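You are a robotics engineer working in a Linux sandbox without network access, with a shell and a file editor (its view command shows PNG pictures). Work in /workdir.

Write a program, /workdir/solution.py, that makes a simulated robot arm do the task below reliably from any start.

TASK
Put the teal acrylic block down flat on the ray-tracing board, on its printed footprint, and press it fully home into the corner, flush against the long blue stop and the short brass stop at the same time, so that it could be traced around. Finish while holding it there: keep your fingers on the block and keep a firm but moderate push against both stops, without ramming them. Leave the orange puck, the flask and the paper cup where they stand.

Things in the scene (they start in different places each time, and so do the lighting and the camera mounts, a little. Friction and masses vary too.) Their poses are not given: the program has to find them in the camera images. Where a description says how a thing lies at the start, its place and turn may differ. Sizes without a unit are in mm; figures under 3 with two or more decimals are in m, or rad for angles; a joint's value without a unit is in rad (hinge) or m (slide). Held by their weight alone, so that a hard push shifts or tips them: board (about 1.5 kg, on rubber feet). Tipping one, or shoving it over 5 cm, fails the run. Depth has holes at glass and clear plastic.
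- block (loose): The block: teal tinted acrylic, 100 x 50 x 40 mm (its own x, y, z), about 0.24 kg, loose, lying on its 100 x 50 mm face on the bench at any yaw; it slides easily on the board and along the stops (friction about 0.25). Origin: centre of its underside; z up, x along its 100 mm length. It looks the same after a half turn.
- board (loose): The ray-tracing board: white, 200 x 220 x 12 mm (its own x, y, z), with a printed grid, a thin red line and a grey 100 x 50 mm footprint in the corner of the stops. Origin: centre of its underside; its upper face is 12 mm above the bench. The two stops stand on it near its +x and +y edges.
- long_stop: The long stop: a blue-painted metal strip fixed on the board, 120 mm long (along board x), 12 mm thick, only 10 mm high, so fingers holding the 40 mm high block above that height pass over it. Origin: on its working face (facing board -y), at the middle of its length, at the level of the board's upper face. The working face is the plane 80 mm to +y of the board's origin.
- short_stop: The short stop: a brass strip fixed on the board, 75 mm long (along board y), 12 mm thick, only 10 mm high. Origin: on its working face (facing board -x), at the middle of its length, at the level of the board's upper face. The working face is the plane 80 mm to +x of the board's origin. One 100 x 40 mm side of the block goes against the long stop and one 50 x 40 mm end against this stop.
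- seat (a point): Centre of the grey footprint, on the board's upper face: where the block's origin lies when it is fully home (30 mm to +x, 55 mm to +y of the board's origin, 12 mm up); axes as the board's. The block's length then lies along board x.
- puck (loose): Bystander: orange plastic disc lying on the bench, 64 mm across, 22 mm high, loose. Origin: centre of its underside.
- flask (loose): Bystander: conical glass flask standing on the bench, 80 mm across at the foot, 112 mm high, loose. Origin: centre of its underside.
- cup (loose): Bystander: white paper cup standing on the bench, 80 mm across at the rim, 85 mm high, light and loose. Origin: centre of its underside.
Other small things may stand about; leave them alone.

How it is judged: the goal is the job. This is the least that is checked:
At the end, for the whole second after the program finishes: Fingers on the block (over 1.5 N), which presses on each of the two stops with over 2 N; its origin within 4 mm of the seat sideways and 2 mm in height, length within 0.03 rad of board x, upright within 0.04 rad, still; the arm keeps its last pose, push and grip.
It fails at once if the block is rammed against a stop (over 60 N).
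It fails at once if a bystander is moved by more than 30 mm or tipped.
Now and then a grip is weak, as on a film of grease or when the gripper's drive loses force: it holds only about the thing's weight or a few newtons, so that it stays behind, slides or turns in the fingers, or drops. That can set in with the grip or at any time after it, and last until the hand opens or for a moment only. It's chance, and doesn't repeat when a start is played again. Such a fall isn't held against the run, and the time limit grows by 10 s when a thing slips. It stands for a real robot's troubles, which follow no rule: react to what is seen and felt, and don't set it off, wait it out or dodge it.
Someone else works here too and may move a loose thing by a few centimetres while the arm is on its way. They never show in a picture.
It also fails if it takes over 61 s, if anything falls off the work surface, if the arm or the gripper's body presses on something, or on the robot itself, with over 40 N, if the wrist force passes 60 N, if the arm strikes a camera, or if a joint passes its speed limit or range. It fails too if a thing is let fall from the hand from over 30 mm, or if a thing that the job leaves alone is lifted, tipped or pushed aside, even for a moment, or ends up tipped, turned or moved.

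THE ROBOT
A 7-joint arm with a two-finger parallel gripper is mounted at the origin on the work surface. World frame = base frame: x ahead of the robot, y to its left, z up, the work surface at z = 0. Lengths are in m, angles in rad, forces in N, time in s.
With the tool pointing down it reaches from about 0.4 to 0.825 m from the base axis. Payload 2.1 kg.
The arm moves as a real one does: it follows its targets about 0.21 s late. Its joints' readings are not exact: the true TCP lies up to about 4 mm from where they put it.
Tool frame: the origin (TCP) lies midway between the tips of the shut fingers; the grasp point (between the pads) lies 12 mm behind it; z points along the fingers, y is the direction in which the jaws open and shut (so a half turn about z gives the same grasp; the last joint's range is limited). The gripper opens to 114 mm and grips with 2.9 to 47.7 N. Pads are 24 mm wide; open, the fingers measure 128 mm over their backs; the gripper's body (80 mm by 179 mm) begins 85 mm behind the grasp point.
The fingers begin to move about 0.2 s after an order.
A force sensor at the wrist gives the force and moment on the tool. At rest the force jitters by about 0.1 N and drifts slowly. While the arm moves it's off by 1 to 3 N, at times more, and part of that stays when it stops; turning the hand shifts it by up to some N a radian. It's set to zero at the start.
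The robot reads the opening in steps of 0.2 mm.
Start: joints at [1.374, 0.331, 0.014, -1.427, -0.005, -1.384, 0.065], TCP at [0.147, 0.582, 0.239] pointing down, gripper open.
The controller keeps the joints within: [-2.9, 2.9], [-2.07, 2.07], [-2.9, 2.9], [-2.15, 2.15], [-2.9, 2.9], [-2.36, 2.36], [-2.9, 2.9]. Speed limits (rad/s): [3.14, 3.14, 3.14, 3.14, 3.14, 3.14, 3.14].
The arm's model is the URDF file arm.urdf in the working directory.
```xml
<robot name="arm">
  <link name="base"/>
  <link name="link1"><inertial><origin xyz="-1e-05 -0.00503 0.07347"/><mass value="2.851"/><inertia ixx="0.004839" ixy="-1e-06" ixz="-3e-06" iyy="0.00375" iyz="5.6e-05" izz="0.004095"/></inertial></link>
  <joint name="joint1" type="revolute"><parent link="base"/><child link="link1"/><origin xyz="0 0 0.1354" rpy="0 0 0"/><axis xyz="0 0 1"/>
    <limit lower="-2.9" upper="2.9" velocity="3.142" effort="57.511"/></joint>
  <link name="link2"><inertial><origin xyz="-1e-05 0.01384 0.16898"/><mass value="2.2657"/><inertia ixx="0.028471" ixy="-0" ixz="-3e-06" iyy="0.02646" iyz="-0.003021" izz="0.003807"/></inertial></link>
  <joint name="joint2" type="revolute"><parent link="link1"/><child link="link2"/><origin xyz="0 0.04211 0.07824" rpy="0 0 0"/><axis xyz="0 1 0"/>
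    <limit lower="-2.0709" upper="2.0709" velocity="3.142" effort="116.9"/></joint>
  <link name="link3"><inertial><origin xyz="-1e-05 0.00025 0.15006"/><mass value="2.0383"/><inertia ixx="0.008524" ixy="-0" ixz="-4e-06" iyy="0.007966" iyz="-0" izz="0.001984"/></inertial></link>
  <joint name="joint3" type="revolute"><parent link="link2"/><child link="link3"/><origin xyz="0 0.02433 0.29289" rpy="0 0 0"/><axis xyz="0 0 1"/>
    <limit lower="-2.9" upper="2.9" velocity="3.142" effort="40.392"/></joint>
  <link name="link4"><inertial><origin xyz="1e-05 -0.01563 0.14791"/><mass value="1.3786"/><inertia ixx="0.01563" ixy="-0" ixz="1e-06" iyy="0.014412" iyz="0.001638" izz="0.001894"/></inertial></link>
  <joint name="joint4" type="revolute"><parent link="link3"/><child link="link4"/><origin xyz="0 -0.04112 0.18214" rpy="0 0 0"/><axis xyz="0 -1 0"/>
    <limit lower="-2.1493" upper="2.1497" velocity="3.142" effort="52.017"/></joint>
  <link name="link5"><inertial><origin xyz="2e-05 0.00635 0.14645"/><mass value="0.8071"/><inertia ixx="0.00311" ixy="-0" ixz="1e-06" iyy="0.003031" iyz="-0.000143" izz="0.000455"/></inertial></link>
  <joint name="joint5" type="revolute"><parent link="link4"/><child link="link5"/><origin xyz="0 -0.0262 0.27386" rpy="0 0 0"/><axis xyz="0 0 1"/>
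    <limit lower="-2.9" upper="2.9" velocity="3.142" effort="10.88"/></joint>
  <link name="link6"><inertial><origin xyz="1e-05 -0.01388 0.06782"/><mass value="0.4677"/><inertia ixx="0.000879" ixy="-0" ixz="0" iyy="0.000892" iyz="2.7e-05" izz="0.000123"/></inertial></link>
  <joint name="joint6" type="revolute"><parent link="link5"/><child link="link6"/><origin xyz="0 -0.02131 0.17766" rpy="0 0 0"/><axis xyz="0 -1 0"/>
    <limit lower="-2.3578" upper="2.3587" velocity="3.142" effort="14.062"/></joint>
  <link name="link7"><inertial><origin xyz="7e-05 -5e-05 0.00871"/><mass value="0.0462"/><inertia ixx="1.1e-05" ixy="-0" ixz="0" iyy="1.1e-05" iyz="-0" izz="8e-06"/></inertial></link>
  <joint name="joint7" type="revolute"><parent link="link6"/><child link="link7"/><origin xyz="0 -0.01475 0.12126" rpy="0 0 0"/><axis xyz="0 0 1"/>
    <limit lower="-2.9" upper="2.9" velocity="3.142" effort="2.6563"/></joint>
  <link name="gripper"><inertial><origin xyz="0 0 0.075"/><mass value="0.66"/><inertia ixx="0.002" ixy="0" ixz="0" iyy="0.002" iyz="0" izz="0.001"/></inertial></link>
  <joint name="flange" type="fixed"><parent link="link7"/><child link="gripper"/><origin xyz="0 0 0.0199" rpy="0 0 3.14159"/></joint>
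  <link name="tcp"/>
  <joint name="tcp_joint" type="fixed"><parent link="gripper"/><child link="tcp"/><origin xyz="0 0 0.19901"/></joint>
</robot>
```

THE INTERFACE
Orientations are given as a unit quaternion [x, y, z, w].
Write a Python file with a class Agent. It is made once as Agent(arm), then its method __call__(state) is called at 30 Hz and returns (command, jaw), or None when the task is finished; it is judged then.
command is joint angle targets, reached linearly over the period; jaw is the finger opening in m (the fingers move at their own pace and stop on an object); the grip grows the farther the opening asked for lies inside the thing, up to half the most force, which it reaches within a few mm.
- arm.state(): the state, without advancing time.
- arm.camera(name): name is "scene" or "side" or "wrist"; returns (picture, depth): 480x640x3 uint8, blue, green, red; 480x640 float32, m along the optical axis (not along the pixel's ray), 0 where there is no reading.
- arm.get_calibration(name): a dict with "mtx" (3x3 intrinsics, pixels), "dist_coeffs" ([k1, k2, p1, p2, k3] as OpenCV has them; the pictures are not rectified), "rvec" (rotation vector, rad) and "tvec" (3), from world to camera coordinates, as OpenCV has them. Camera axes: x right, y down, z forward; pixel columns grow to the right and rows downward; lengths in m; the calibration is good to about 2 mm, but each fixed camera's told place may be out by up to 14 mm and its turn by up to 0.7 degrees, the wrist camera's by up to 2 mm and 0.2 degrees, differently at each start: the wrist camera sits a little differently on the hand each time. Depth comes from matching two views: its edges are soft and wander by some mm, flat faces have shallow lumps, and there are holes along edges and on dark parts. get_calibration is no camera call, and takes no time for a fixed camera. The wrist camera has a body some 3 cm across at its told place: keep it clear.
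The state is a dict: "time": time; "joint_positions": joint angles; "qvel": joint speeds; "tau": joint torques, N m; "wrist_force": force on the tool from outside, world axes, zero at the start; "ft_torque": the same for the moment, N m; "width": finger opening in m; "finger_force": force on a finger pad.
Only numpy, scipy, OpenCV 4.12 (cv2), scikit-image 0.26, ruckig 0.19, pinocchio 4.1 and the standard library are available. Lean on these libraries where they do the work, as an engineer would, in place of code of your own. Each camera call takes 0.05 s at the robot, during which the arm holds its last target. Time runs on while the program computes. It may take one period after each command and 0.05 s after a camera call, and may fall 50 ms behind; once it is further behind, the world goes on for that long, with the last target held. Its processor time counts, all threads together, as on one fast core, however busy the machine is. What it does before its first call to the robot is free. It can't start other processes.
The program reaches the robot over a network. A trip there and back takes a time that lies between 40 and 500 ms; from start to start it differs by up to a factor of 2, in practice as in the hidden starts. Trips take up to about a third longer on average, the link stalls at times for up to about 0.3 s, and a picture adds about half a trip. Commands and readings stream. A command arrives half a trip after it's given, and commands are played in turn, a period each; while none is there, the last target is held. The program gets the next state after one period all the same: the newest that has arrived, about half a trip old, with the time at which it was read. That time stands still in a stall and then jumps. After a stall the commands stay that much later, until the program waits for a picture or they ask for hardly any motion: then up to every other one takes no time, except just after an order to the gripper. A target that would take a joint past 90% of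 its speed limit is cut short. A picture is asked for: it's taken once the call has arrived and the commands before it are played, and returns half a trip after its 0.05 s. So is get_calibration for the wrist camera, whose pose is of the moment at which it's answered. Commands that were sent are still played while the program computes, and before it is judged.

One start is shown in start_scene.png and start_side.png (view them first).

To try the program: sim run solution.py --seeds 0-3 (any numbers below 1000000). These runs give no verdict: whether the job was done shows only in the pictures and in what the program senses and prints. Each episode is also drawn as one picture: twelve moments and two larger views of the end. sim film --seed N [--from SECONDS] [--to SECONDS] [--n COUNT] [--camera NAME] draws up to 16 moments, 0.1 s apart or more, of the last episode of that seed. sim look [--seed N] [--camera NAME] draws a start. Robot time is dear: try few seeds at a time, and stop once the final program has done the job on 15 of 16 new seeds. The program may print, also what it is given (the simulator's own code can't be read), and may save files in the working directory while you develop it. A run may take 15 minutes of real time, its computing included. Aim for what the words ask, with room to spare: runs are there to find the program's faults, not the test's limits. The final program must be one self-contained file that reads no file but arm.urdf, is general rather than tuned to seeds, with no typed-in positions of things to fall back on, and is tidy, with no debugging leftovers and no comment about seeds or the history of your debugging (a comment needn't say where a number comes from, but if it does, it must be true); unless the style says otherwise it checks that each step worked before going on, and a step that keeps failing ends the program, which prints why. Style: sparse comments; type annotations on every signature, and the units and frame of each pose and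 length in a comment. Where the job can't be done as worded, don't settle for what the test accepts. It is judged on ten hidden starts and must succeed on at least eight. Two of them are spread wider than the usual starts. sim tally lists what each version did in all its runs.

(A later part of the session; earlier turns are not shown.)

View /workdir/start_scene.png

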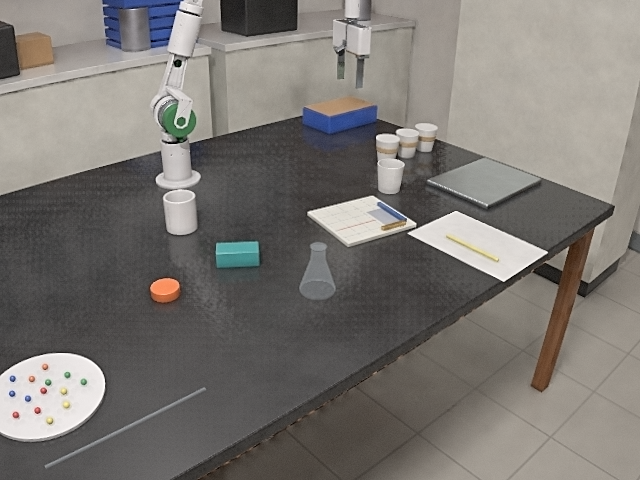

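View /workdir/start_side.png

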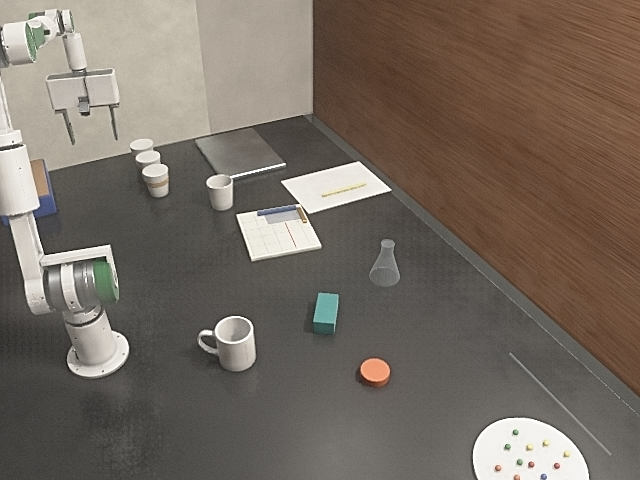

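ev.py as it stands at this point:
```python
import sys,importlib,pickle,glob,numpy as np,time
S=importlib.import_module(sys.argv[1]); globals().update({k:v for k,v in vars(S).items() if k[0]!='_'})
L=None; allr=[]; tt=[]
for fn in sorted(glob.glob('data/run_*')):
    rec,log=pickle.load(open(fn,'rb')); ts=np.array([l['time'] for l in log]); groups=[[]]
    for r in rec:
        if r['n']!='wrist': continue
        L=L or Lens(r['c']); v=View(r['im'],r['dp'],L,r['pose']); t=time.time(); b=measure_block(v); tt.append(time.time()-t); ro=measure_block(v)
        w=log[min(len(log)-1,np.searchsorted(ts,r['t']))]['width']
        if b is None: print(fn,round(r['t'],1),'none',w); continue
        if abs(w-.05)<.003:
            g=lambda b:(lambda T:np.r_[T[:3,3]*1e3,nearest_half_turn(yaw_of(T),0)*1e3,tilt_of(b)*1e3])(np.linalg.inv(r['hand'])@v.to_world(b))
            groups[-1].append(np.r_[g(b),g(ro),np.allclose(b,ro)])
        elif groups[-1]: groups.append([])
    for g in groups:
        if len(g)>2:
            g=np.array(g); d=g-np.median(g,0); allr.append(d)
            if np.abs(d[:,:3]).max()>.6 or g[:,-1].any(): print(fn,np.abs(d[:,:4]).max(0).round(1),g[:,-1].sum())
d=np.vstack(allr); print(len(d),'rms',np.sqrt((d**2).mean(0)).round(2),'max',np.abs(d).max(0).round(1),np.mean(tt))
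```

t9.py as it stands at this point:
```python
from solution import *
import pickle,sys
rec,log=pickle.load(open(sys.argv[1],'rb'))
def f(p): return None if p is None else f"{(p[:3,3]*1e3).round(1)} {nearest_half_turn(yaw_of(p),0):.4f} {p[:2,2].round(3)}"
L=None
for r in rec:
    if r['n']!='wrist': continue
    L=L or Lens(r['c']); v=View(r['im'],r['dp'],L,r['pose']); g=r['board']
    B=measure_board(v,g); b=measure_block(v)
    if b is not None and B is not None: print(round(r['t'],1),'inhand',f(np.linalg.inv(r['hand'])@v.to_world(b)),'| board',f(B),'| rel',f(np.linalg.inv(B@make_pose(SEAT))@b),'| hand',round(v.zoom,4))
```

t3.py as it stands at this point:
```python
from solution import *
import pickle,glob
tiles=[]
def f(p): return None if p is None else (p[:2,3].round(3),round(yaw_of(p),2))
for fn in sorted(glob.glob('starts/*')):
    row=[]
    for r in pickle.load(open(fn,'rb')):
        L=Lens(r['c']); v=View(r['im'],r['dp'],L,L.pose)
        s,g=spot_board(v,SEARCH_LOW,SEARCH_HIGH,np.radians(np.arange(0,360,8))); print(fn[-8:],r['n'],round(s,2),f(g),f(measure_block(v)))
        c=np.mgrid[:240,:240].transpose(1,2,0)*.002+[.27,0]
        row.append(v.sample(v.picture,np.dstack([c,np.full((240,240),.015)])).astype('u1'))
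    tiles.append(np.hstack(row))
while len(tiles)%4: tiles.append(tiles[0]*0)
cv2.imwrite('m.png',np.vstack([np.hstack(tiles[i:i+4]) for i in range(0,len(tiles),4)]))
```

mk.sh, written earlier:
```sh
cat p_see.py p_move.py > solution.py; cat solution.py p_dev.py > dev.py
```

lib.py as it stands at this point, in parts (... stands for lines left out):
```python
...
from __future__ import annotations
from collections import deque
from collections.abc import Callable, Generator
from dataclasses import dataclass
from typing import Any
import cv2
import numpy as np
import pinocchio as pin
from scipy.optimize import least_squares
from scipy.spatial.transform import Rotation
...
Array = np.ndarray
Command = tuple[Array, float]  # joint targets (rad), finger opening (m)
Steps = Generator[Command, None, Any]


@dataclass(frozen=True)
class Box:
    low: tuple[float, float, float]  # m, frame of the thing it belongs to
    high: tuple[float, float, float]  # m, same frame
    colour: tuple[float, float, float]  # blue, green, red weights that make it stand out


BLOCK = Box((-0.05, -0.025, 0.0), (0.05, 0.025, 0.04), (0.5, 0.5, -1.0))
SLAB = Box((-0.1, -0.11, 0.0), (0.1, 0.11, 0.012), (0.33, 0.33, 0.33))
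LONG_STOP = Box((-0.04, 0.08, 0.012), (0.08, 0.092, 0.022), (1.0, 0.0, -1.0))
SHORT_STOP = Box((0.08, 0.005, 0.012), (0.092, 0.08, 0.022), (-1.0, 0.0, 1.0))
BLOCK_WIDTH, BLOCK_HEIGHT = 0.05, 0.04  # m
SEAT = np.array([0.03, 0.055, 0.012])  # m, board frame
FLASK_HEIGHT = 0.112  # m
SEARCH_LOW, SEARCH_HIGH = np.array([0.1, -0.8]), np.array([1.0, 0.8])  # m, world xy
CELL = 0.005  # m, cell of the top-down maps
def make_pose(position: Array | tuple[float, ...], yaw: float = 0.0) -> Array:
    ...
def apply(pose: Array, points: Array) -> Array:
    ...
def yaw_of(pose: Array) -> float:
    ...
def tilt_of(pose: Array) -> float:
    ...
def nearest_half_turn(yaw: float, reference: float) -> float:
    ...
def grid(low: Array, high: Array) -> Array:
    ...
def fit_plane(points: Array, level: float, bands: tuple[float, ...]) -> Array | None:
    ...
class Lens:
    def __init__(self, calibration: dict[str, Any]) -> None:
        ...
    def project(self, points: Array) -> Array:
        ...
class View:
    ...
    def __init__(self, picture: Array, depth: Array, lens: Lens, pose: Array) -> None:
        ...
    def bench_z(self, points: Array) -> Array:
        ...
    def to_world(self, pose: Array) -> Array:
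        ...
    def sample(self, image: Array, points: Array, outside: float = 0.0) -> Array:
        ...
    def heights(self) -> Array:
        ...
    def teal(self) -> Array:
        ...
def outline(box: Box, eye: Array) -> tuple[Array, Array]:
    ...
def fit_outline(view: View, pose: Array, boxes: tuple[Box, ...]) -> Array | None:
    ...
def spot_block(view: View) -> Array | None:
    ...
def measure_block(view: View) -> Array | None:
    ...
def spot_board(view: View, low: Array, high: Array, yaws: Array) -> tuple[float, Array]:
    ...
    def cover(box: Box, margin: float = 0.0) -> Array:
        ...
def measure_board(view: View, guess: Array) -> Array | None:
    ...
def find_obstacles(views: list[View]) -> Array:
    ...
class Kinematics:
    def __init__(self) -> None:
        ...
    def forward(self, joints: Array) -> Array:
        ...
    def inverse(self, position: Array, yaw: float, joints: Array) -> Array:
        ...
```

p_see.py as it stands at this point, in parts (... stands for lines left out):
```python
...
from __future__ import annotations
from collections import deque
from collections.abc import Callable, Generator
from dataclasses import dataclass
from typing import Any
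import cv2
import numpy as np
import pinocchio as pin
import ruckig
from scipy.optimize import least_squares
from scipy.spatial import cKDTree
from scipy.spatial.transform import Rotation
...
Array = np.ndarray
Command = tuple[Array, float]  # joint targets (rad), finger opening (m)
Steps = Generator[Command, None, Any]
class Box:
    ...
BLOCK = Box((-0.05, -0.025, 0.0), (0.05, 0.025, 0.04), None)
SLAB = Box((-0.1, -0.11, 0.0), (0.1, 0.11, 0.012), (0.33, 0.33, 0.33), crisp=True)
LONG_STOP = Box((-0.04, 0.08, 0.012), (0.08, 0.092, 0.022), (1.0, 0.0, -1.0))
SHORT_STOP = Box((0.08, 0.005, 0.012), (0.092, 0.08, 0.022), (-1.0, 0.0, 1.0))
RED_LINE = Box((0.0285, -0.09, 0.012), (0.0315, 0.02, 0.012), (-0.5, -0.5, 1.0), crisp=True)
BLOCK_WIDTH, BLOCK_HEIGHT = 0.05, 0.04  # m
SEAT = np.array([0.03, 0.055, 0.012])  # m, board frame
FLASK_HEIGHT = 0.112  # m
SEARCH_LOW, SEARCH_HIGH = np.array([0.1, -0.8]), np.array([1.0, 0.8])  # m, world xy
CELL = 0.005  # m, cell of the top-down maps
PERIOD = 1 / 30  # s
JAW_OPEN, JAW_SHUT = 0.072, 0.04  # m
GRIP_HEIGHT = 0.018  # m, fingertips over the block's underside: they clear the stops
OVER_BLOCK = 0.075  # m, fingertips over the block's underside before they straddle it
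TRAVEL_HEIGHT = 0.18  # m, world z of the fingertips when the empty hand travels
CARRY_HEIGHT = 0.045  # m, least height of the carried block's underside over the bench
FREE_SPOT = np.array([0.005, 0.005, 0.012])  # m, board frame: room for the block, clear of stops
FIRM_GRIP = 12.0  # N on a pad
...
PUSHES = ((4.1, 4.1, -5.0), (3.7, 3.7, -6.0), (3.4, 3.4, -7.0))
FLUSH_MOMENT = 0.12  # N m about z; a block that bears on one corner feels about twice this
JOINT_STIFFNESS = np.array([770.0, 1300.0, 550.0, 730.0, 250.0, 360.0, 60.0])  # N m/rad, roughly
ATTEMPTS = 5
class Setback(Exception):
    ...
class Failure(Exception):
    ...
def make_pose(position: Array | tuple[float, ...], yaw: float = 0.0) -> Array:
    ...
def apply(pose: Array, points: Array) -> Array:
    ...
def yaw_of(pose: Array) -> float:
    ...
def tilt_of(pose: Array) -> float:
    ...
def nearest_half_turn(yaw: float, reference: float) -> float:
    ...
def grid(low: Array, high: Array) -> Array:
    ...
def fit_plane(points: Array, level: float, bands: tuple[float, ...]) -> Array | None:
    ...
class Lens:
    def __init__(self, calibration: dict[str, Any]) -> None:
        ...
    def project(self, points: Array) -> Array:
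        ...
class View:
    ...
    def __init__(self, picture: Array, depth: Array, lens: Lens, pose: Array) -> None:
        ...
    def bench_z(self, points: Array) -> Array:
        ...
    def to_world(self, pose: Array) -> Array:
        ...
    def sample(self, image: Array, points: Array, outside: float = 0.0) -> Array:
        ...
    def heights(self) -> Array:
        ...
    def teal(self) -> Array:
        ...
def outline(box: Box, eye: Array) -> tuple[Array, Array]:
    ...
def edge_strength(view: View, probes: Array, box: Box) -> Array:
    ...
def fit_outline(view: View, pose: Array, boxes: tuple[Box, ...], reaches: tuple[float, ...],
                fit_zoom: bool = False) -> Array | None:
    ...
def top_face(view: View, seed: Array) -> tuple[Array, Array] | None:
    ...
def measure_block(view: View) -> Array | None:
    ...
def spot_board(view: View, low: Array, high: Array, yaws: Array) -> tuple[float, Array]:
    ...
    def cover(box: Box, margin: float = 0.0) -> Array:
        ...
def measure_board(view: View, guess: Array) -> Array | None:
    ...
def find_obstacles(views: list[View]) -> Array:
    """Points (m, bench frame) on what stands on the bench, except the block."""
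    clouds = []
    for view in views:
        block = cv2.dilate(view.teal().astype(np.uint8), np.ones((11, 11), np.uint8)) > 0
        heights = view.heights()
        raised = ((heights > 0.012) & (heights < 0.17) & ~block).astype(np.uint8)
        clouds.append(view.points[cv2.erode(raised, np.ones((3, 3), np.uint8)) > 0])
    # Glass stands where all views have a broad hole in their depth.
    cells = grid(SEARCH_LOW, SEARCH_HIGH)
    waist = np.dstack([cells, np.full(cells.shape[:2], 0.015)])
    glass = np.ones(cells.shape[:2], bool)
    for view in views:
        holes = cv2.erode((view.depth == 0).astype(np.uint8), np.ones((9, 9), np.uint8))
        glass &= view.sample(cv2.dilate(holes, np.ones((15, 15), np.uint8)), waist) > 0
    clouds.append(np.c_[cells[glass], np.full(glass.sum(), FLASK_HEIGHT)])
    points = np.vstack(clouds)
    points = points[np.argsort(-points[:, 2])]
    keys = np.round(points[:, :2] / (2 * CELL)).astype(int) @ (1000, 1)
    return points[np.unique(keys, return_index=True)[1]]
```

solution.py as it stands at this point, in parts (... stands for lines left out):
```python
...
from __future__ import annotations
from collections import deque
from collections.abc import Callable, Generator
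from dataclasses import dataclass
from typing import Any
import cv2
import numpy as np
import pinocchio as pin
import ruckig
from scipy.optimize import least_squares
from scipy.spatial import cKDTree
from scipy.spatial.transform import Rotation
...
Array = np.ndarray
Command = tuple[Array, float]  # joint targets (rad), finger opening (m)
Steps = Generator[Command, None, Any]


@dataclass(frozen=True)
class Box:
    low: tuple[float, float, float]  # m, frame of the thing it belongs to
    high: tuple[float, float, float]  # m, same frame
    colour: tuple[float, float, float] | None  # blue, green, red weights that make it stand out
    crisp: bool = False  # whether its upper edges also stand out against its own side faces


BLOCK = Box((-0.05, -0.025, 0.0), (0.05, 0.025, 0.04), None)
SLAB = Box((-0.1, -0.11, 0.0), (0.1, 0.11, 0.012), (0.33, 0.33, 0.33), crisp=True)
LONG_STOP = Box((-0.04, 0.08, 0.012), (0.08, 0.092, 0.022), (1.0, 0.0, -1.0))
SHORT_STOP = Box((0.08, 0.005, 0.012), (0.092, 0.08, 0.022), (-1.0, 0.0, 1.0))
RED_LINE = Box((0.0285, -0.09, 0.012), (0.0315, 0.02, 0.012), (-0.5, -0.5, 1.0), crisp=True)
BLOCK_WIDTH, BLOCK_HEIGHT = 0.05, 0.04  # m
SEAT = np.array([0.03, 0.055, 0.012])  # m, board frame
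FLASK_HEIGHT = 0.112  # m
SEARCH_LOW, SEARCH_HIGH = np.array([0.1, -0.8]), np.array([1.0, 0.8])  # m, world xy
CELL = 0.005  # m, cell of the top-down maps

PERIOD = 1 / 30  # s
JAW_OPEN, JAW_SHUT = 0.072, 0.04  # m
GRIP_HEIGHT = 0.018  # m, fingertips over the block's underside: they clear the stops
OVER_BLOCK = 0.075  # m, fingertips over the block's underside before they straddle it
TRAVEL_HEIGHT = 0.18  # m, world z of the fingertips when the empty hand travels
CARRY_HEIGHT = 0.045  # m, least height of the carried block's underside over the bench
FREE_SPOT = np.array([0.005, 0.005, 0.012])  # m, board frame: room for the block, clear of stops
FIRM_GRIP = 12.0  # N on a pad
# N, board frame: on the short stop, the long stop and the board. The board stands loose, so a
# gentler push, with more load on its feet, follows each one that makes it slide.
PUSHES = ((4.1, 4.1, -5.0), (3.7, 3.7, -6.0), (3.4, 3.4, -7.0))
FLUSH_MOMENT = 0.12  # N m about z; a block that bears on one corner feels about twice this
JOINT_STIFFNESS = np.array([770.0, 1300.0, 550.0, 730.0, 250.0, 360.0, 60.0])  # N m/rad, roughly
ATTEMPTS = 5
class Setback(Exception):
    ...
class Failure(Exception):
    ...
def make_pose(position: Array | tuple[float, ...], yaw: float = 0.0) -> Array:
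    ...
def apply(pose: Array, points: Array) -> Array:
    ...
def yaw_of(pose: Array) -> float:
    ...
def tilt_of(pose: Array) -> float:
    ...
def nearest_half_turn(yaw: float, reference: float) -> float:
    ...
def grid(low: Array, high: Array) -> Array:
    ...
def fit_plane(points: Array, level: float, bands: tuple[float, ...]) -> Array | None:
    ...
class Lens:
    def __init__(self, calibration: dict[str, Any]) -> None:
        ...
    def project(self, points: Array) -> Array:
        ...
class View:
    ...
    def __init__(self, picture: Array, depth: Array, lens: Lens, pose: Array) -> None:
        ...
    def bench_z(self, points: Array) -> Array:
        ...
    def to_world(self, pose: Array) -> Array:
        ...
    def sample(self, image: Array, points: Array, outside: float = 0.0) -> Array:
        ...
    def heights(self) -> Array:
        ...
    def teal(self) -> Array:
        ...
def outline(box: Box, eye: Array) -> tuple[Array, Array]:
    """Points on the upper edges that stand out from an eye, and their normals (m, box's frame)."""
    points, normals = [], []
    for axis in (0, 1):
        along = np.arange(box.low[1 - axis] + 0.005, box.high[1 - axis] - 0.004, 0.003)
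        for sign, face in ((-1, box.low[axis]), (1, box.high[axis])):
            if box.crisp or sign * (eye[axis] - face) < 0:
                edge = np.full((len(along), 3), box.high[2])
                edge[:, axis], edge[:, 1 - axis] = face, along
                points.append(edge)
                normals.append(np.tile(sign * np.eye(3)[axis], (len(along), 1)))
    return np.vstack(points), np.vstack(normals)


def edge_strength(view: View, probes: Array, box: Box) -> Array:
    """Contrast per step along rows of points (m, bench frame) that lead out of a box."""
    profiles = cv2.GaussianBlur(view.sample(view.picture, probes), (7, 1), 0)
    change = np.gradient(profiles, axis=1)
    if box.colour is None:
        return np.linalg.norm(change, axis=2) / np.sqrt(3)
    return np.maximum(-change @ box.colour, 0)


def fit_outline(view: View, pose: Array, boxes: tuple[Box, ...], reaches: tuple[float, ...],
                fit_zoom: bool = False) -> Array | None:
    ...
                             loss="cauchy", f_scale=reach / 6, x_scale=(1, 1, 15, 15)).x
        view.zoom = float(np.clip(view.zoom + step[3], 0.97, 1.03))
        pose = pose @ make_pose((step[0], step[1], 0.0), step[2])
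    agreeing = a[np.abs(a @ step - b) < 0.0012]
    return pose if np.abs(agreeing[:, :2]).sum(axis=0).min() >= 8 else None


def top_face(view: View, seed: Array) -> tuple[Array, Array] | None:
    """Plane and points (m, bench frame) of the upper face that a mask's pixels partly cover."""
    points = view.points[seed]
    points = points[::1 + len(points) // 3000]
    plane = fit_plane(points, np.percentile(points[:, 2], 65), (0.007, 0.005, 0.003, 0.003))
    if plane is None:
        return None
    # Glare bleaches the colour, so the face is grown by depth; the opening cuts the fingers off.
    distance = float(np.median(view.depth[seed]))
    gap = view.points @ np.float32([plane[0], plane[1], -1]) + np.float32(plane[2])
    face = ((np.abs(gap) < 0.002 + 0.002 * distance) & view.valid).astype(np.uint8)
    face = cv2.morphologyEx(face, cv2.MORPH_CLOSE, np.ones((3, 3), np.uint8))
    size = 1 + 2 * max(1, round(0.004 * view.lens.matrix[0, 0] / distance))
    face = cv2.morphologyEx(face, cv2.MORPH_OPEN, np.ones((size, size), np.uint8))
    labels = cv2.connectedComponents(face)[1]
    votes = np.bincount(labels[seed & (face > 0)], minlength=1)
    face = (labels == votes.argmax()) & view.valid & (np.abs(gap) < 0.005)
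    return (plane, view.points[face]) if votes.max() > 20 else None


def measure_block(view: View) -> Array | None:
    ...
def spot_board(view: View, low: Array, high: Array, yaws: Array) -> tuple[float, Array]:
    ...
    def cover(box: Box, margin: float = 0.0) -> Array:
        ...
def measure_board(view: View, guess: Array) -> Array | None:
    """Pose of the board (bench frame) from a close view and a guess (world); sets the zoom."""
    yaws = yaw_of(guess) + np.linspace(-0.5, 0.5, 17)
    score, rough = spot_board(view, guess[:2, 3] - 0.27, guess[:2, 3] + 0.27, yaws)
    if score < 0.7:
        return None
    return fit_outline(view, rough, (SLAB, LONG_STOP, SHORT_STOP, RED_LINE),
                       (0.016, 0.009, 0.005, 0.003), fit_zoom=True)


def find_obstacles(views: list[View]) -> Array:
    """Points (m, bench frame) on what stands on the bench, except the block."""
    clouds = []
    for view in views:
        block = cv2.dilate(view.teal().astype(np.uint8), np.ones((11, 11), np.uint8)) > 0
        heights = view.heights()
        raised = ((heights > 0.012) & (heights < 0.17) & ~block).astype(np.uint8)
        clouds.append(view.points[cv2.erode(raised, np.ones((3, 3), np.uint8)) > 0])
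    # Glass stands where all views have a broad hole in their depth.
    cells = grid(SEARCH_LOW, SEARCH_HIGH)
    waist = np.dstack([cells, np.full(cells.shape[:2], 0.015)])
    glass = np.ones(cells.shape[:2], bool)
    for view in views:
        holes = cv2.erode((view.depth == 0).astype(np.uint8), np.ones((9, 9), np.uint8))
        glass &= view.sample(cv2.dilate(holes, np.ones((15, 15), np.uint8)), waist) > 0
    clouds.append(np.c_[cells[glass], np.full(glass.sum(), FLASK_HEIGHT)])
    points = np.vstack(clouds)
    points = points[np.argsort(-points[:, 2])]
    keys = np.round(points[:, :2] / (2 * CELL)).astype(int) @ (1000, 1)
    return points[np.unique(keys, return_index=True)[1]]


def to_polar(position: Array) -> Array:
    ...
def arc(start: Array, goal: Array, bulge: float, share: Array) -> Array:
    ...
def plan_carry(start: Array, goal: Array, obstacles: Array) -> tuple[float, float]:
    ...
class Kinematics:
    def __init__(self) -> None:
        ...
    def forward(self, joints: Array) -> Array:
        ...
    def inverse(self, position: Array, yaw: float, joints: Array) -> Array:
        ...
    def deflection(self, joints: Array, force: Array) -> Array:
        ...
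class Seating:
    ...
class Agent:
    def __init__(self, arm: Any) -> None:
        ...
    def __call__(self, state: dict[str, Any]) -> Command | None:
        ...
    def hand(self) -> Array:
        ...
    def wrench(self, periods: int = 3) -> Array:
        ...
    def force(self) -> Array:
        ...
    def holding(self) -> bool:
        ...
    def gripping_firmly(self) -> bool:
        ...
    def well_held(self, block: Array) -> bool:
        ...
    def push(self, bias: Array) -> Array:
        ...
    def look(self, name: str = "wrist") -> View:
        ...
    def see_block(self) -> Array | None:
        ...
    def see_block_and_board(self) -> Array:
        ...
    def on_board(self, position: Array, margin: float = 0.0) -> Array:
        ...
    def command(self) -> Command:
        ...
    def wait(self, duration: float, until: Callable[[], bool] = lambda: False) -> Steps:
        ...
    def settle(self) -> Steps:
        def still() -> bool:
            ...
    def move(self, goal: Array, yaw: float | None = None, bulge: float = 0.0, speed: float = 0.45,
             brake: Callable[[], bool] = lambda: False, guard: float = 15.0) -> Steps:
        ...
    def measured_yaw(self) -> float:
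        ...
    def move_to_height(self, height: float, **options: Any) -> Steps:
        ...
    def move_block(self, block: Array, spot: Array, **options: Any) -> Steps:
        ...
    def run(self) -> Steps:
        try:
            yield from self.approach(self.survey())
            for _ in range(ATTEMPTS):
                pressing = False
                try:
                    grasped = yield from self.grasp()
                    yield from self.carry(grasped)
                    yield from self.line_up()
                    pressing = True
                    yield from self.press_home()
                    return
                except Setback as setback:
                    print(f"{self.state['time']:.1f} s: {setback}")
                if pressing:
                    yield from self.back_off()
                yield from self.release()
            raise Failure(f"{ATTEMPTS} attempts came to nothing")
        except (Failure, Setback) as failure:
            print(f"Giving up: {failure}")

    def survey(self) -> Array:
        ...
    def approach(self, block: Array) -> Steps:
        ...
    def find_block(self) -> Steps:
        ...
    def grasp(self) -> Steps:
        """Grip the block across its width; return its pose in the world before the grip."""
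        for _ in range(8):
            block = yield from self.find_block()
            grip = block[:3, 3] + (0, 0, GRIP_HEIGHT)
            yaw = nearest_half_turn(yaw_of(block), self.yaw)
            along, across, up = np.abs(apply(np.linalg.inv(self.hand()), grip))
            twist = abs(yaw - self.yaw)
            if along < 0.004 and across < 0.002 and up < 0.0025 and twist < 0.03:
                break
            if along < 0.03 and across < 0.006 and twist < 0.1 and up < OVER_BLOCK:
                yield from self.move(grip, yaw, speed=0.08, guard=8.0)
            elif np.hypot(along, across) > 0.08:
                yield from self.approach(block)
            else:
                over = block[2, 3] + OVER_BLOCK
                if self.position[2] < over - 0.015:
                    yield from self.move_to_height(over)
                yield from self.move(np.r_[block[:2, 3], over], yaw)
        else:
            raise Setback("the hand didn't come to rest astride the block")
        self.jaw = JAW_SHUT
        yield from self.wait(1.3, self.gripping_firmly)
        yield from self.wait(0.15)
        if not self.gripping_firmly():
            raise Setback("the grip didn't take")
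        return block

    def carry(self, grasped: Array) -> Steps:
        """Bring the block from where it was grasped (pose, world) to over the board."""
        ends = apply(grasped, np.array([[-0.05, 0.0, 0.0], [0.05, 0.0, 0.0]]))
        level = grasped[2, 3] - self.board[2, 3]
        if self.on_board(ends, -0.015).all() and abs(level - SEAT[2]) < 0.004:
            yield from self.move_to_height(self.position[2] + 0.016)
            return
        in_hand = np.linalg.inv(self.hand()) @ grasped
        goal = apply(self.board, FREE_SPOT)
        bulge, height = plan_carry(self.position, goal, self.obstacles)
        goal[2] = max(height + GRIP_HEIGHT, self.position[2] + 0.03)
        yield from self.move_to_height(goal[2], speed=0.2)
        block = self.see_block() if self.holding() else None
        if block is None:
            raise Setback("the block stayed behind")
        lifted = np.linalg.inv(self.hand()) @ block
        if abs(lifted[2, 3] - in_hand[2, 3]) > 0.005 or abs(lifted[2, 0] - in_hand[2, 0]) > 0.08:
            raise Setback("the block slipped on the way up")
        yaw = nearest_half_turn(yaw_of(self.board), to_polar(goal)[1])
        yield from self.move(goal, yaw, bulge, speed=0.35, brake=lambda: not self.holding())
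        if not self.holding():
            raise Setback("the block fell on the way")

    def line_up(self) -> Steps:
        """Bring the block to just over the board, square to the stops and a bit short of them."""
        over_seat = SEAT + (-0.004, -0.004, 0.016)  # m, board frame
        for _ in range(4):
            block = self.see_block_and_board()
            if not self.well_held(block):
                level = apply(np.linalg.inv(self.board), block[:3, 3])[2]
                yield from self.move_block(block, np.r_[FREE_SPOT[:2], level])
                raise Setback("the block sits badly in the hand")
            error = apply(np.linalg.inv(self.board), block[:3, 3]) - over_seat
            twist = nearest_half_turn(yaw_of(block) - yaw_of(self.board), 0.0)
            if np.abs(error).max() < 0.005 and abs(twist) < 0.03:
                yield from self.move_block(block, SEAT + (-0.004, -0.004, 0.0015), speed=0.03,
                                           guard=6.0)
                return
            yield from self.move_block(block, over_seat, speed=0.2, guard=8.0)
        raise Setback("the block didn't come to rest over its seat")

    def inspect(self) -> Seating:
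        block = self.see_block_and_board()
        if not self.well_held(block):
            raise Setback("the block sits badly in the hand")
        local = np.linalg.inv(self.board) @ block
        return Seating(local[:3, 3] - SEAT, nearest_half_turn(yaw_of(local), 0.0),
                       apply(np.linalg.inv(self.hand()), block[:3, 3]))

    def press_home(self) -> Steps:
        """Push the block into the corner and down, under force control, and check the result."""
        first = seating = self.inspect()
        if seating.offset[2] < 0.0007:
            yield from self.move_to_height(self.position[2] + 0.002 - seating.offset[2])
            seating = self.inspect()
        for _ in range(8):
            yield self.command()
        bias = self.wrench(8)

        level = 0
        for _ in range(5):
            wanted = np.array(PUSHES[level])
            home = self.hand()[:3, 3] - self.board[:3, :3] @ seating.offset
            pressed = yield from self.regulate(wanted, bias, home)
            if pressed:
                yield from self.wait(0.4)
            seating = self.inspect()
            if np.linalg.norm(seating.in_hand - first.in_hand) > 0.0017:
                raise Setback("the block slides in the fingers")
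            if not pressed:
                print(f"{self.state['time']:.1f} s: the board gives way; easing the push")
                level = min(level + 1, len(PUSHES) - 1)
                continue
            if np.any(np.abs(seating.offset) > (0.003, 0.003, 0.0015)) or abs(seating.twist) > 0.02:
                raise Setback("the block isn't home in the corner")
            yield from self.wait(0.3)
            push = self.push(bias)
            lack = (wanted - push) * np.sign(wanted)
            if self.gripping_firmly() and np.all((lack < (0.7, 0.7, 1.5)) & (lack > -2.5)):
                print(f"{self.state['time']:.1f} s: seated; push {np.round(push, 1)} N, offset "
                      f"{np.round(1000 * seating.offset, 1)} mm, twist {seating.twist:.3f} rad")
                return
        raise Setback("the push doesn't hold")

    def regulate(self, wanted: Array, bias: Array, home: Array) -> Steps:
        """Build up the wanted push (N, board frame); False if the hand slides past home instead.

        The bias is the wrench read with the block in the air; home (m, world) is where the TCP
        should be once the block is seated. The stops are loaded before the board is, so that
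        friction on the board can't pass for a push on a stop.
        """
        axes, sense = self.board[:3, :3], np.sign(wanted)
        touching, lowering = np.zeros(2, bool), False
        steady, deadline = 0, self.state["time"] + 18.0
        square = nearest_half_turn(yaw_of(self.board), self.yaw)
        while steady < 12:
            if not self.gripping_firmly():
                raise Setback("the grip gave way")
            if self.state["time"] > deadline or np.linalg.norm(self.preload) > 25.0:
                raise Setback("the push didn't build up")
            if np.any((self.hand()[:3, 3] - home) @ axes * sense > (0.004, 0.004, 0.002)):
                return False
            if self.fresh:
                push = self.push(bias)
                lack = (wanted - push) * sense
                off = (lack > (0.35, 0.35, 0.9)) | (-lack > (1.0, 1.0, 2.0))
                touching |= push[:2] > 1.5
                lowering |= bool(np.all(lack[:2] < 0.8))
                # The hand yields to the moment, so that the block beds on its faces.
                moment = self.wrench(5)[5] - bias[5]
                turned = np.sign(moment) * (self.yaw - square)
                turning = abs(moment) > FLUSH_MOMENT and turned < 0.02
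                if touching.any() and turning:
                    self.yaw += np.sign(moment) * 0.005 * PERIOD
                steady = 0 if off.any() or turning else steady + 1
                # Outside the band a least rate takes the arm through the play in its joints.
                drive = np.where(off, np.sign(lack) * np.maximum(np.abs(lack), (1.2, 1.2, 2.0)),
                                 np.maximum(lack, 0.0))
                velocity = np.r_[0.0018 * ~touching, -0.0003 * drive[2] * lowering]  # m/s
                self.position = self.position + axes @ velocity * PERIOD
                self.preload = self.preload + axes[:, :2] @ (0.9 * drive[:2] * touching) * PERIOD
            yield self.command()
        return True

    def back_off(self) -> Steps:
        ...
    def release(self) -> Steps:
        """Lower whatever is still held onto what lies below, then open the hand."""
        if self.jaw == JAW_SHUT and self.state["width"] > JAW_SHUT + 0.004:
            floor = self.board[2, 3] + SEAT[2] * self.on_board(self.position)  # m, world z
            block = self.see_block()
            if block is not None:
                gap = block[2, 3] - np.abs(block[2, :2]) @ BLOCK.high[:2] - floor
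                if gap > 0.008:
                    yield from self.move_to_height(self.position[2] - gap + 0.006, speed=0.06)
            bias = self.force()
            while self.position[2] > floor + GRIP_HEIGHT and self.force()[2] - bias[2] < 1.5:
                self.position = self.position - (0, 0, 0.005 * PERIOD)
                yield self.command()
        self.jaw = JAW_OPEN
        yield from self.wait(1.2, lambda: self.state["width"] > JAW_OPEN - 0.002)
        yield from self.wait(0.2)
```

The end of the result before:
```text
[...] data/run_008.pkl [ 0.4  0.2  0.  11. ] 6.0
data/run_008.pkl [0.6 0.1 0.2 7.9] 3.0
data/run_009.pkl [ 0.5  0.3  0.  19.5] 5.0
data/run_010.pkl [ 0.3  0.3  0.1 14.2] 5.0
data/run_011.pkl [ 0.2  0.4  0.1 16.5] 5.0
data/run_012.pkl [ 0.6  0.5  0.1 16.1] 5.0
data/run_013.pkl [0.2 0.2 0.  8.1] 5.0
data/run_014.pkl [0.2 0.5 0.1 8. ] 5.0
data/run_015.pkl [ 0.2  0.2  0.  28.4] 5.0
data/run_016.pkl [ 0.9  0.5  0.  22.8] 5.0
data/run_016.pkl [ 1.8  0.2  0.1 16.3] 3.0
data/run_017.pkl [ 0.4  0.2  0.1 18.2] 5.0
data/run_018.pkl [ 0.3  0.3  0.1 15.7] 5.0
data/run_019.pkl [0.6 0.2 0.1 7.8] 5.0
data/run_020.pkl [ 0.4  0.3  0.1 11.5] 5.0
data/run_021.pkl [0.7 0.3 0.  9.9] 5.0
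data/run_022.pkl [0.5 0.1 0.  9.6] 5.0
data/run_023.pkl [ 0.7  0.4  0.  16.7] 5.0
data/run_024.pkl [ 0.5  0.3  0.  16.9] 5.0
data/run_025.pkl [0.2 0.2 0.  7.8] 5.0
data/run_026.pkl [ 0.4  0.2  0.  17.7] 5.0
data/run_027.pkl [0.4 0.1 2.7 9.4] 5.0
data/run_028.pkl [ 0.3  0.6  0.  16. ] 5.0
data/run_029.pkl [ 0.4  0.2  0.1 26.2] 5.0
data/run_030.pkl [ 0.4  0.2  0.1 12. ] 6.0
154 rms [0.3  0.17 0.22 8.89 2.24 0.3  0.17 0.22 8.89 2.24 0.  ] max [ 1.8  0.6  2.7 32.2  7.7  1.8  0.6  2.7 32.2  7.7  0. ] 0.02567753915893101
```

```bash
cd /workdir; python3 - <<'E'
s=open('p_see.py').read()
def rep(a,b):
    global s
    assert a in s,a
    s=s.replace(a,b)
rep(s[s.index("BLOCK = Box("):s.index("SLAB = Box(")],"")
rep("BLOCK_WIDTH, BLOCK_HEIGHT = 0.05, 0.04  # m","BOARD_PARTS = (SLAB, LONG_STOP, SHORT_STOP, RED_LINE)\nBLOCK_LENGTH, BLOCK_WIDTH, BLOCK_HEIGHT = 0.1, 0.05, 0.04  # m")
rep("tuple[float, float, float] | None  # blue","tuple[float, float, float]  # blue")
rep("  # m, frame of the thing it belongs to","  # m, board frame"); rep("  # m, same frame","  # m, board frame")
rep("and their normals (m, box's frame)","and their normals (m, board frame)")
rep(s[s.index("def edge_strength("):s.index("def top_face(")],'''def fit_board(view: View, pose: Array) -> Array | None:
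    """Refine the board's pose (bench frame) and the view's zoom on the picture's edges."""
    heights = cv2.dilate(view.heights(), np.ones((5, 5), np.uint8))
    for reach in (0.016, 0.009, 0.005, 0.003):  # m
        offsets = np.linspace(-reach, reach, 41)
        eye = apply(np.linalg.inv(pose), view.pose[:3, 3])
        rows, shifts = [], []
        for box in BOARD_PARTS:
            points, normals = outline(box, eye)
            probes = apply(pose, points[:, None] + offsets[:, None] * normals[:, None])
            seen = view.sample(heights, probes, outside=10.0).max(axis=1) < box.high[2] + 0.015
            profile = cv2.GaussianBlur(view.sample(view.picture, probes) @ box.colour, (7, 1), 0)
            edge = np.maximum(-np.gradient(profile, axis=1), 0)
            peak = edge.argmax(axis=1)
            weight = np.maximum(edge - 0.5 * edge.max(axis=1, keepdims=True), 0)
            weight *= np.abs(offsets - offsets[peak, None]) < 0.002
            seen &= (edge.max(axis=1) > 4000 * (offsets[1] - offsets[0])) & (abs(peak - 20) < 18)
            lever = points[:, 0] * normals[:, 1] - points[:, 1] * normals[:, 0]
            spread = np.sum((points - eye) * normals, axis=1)
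            rows.append(np.c_[normals[:, :2], lever, spread][seen])
            shifts.append(weight[seen] @ offsets / weight[seen].sum(axis=1))
        # A weak prior keeps the zoom at one where the edges don't tell it.
        a = np.vstack([*rows, (0, 0, 0, 0.05)])
        b = np.r_[np.concatenate(shifts), 0.05 * (1 - view.zoom)]
        if len(b) < 20:
            return None
        step = least_squares(lambda x: a @ x - b, np.zeros(4), jac=lambda x: a.copy(),
                             loss="cauchy", f_scale=reach / 6, x_scale=(1, 1, 15, 15)).x
        view.zoom = float(np.clip(view.zoom + step[3], 0.97, 1.03))
        pose = pose @ make_pose((step[0], step[1], 0.0), step[2])
    agreeing = a[np.abs(a @ step - b) < 0.0012]
    return pose if np.abs(agreeing[:, :2]).sum(axis=0).min() >= 8 else None


''')
rep(s[s.index("    if score < 0.7:"):s.index("def find_obstacles(")],"    return fit_board(view, rough) if score > 0.7 else None\n\n\n")
rep("    face = ((np.abs(gap) < 0.002 + 0.002 * distance) & view.valid).astype(np.uint8)\n","    face = np.where(view.valid, np.abs(gap) < 0.002 + 0.002 * distance, view.teal())\n")
rep("cv2.morphologyEx(face, cv2.MORPH_CLOSE","cv2.morphologyEx(face.astype(np.uint8), cv2.MORPH_CLOSE")
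open('p_see.py','w').write(s)
s=open('p_move.py').read()
rep("np.abs(block[2, :2]) @ BLOCK.high[:2] - floor","np.abs(block[2, :2]) @ (BLOCK_LENGTH, BLOCK_WIDTH) / 2 - floor")
rep("np.array([[-0.05, 0.0, 0.0], [0.05, 0.0, 0.0]])","np.outer((-0.5, 0.5), (BLOCK_LENGTH, 0.0, 0.0))")
rep("            if np.linalg.norm(seating.in_hand - first.in_hand) > 0.0017:","            along, _, down = np.abs(seating.in_hand - first.in_hand)\n            if along > 0.0023 or down > 0.0012:")
rep("up < 0.0025 and twist < 0.03","up < 0.0025 and twist < 0.06")
rep("across < 0.006 and twist < 0.1 ","across < 0.006 and twist < 0.12 ")
rep("""                drive = np.where(off, np.sign(lack) * np.maximum(np.abs(lack), (1.2, 1.2, 2.0)),
""","""                drive = np.where(off, np.sign(lack) * np.maximum(np.abs(lack), (1.7, 1.7, 2.0)),
""")
rep("np.abs(seating.offset) > (0.003, 0.003, 0.0015)","np.abs(seating.offset) > (0.003, 0.003, 0.002)")
rep("if seating.offset[2] < 0.0007:","if seating.offset[2] < 0.001:")
rep("0.002 - seating.offset[2])","0.0025 - seating.offset[2])")
rep("SEAT + (-0.004, -0.004, 0.0015)","SEAT + (-0.004, -0.004, 0.0018)")
open('p_move.py','w').write(s)
E
sed -i 's/CUT=29/CUT=58/' p_dev.py; sh mk.sh; awk 'length>100{print FILENAME": "FNR": "length}' solution.py; python3 ev.py solution | tail -1; python3 ev.py solution | grep none; for f in data/run_0[23]*; do python3 t9.py $f | tail -1 | cut -d'|' -f3; done; python3 t3.py | grep -c None;  sim run dev.py --seeds 106-107
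```

```text
154 rms [0.45 0.23 0.22 7.68 2.24 0.45 0.23 0.22 7.68 2.24 0.  ] max [ 1.5  0.9  2.7 23.8  7.7  1.5  0.9  2.7 23.8  7.7  0. ] 0.02728814706483295
 rel [-0.7  1.2  0.3] -0.0019 [0.003 0.003] 
 rel [-0.7  1.   0. ] -0.0059 [0.001 0.006] 
 rel [-0.2  0.9  0.1] -0.0174 [0.002 0.006] 
 rel [-0.3  1.7  0. ] -0.0101 [0.001 0.005] 
 rel [-0.9  1.1  0.6] 0.0019 [0.007 0.001] 
 rel [-0.4  1.7  0.5] 0.0042 [0.007 0.005] 
 rel [-0.5  0.8  0.4] -0.0027 [0.005 0.006] 
 rel [-0.9  1.1  0.1] -0.0029 [0.005 0.002] 
 rel [ 0.8 -0.1  0.3] -0.0038 [ 0.    -0.004] 
 rel [-0.   0.2  0.5] 0.0037 [0.005 0.003] 
 rel [-4.7 -3.3  0.2] 0.0035 [0.001 0.002] 
0
seed 106: ran (28.95 s, 1.17 s of it while the program computed)
  peaks (forces smoothed over 0.04 s; joint_speed as a share of its limit): {'wrist_N': 7.38, 'joint_speed': 0.27}
  printed:
    27.6 s: seated; push [ 5.   4.5 -5.2] N, offset [-0.4  1.4 -0. ] mm, twist 0.001 rad
    data/run_031.pkl
seed 107: ran (32.45 s, 1.02 s of it while the program computed)
  peaks (forces smoothed over 0.04 s; joint_speed as a share of its limit): {'wrist_N': 7.74, 'joint_speed': 0.21}
  printed:
    31.1 s: seated; push [ 4.8  4.6 -5.2] N, offset [-0.1  0.6  0.3] mm, twist 0.011 rad
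    data/run_032.pkl
seed 106 drawn, picture: /workdir/pics/film_56_106.png
seed 107 drawn, picture: /workdir/pics/film_56_107.png
2 run
```

```bash
cd /workdir; python3 - <<'E'
s=open('p_see.py').read()
a="    face = np.where(view.valid, np.abs(gap) < 0.002 + 0.002 * distance, view.teal())\n"
assert a in s
s=s.replace(a,"    inner = cv2.erode(seed.astype(np.uint8) | view.teal(), np.ones((13, 13), np.uint8))\n    face = np.where(view.valid, np.abs(gap) < 0.002 + 0.002 * distance, inner)\n").replace("seed.astype(np.uint8) | view.teal()","view.teal().astype(np.uint8)").replace("face.astype(np.uint8), cv2.MORPH_CLOSE","face, cv2.MORPH_CLOSE")
open('p_see.py','w').write(s)
E
sh mk.sh; python3 ev.py solution | tail -1; python3 t9.py data/run_032.pkl; python3 - <<'E'
from solution import *
import pickle
np.set_printoptions(suppress=True)
rec,log=pickle.load(open('data/run_032.pkl','rb')); i0=max(i for i,l in enumerate(log) if l['ph']=='press_home'); R=log[i0]['board'][:3,:3]
m=lambda a,b,k:np.mean([l[k] for l in log[a:b]],0)
for j in range(i0-60,len(log),15):
    l=log[j]; print(round(l['time'],1),l['ph'],((l['hand'][:3,3]-log[i0]['p'])@R*1e3).round(1),round(yaw_of(l['hand'])-yaw_of(l['board']),4),((m(i0-7,i0,'wrist_force')-m(j-4,j,'wrist_force'))@R).round(1),((m(j-5,j,'ft_torque')-m(i0-7,i0,'ft_torque'))@R).round(2),l['pre'].round(1))
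E
```

```text
164 rms [0.3  0.17 0.22 8.92 2.21 0.3  0.17 0.22 8.92 2.21 0.  ] max [ 1.8  0.6  2.7 32.2  7.7  1.8  0.6  2.7 32.2  7.7  0. ] 0.024232990699901917
13.2 inhand [  1.    0.1 -17.6] -0.0077 [ 0.002 -0.002] | board [568.9 111.8   0. ] 0.1884 [0. 0.] | rel [-31.  -40.7  37.4] -0.0568 [ 0.003 -0.002] | hand 0.999
14.6 inhand [  0.9  -0.  -17.6] 0.0040 [ 0.003 -0.001] | board [569.2 111.5   0. ] 0.1873 [0. 0.] | rel [-4.2 -3.6 16.1] 0.0052 [ 0.002 -0.001] | hand 0.9996
15.8 inhand [  1.3  -0.1 -17.6] 0.0020 [0.002 0.   ] | board [569.3 111.6   0. ] 0.1877 [0. 0.] | rel [-3.4 -4.3  2.3] 0.0015 [0.002 0.001] | hand 0.9998
30.7 inhand [  0.8  -0.2 -17.6] -0.0171 [-0.    -0.002] | board [569.3 111.7   0. ] 0.1860 [0. 0.] | rel [-0.1  0.6  0.5] -0.0066 [0.004 0.002] | hand 1.0003
13.7 line_up/move_block/move [-27.4 -35.   34.8] -0.0467 [ 0.5  0.1 -0.3] [-0.  0. -0.] [0. 0. 0.]
14.2 line_up/move_block/move/settle/wait [-2.3 -1.4 16.4] -0.0017 [-0.2  0.2  0.6] [ 0.02 -0.03  0.  ] [0. 0. 0.]
14.9 line_up/move_block/move [-0.6  0.5 13.9] 0.0012 [ 0.2 -0.1  0.1] [ 0.   -0.   -0.01] [0. 0. 0.]
15.4 line_up/move_block/move/settle/wait [1.7 0.8 4. ] 0.0009 [-0.   0.   0.1] [ 0.01 -0.02 -0.01] [0. 0. 0.]
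16.1 press_home [ 0. -0.  0.] -0.0004 [ 0. -0.  0.] [ 0. -0. -0.] [0. 0. 0.]
16.6 press_home/regulate [-0.1 -0.  -0.4] -0.0008 [-0.1 -0.1  0.1] [ 0.01 -0.01 -0.01] [0. 0. 0.]
17.1 press_home/regulate [ 0.2  0.3 -0.6] -0.0015 [-0.1 -0.1 -0.2] [ 0. -0. -0.] [0. 0. 0.]
17.6 press_home/regulate [ 2.1  2.2 -0. ] -0.0001 [0.1 0.1 0.1] [ 0.01 -0.01 -0.  ] [0. 0. 0.]
18.1 press_home/regulate [ 3.1  3.1 -0. ] -0.0002 [0.3 0.1 0.4] [ 0.02 -0.03 -0.  ] [0. 0. 0.]
18.6 press_home/regulate [ 3.7  4.  -0. ] -0.0002 [0.2 0.1 0.6] [ 0.03 -0.03 -0.01] [0. 0. 0.]
19.1 press_home/regulate [ 3.9  4.8 -0.2] 0.0043 [0.5 0.3 0.1] [0.01 0.04 0.01] [0. 0. 0.]
19.6 press_home/regulate [ 4.   4.7 -0.5] 0.0005 [ 3.5  0.9 -0.7] [-0.11  0.72  0.15] [0.6 0.1 0. ]
20.1 press_home/regulate [ 4.   4.7 -0.5] 0.0004 [ 5.4  2.2 -1. ] [-0.38  1.13  0.18] [-0.1  0.6  0. ]
20.6 press_home/regulate [ 4.   4.8 -0.5] 0.0014 [ 5.   2.5 -0.8] [-0.48  1.09  0.13] [-0.5  1.3  0. ]
21.1 press_home/regulate [ 4.1  4.9 -0.6] 0.0039 [ 4.9  2.5 -0.9] [-0.5   1.06  0.11] [-0.7  2.1  0. ]
21.6 press_home/regulate [ 4.1  5.  -0.6] 0.0051 [ 5.   2.6 -0.8] [-0.5   1.06  0.09] [-0.8  2.8  0. ]
22.1 press_home/regulate [ 4.1  5.  -0.6] 0.006 [ 5.   2.7 -0.5] [-0.51  1.05  0.08] [-0.9  3.6  0. ]
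22.6 press_home/regulate [ 4.1  5.1 -0.6] 0.0067 [ 4.9  2.7 -0.2] [-0.55  1.04  0.09] [-1.1  4.3  0. ]
23.1 press_home/regulate [ 4.1  5.1 -0.5] 0.0066 [4.8 2.7 0.1] [-0.57  1.04  0.12] [-1.2  5.1  0. ]
23.6 press_home/regulate [ 4.1  5.1 -0.6] 0.0067 [ 4.8  2.7 -0.1] [-0.56  1.02  0.13] [-1.4  5.8  0. ]
24.1 press_home/regulate [ 4.1  5.1 -0.6] 0.0072 [4.5 2.9 0. ] [-0.6   1.    0.09] [-1.5  6.6  0. ]
24.6 press_home/regulate [ 4.1  5.1 -0.6] 0.0076 [ 4.6  3.5 -0. ] [-0.73  0.98  0.09] [-1.7  7.3  0. ]
25.1 press_home/regulate [ 4.1  5.2 -0.7] 0.0083 [ 5.2  3.9 -1.5] [-0.83  1.1   0.11] [-2.   7.5  0. ]
25.6 press_home/regulate [ 4.1  5.2 -1. ] 0.0087 [ 5.4  4.2 -2.1] [-0.87  1.15  0.12] [-2.7  7.4  0. ]
26.1 press_home/regulate [ 4.1  5.2 -1.2] 0.0089 [ 5.4  4.3 -2.4] [-0.88  1.13  0.07] [-3.5  7.3  0. ]
26.6 press_home/regulate [ 4.1  5.2 -1.3] 0.0089 [ 5.5  4.4 -3.3] [-0.88  1.14  0.07] [-4.2  7.2  0. ]
27.1 press_home/regulate [ 4.   5.2 -1.4] 0.0089 [ 5.8  4.3 -4.3] [-0.89  1.15  0.07] [-5.  7.  0.]
27.6 press_home/regulate [ 4.   5.2 -1.4] 0.0089 [ 5.9  4.4 -4.8] [-0.89  1.15  0.07] [-5.8  6.9  0. ]
28.1 press_home/regulate [ 4.   5.2 -1.4] 0.009 [ 5.9  4.4 -5. ] [-0.9   1.14  0.08] [-6.6  6.7  0. ]
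28.6 press_home/regulate [ 4.   5.2 -1.5] 0.0089 [ 5.8  4.5 -5.1] [-0.92  1.12  0.08] [-7.4  6.6  0. ]
29.1 press_home/regulate [ 4.   5.2 -1.5] 0.0089 [ 5.4  4.5 -5.2] [-0.93  1.03  0.08] [-8.1  6.4  0. ]
29.6 press_home/regulate [ 4.   5.2 -1.5] 0.0089 [ 5.   4.6 -5.3] [-0.93  0.95  0.08] [-8.7  6.3  0. ]
30.1 press_home/wait [ 4.   5.2 -1.5] 0.0089 [ 4.9  4.5 -5.2] [-0.93  0.89  0.08] [-8.8  6.3  0. ]
30.9 press_home/wait [ 4.   5.2 -1.5] 0.0106 [ 4.8  4.6 -5.2] [-0.94  0.87  0.08] [-8.8  6.3  0. ]
```

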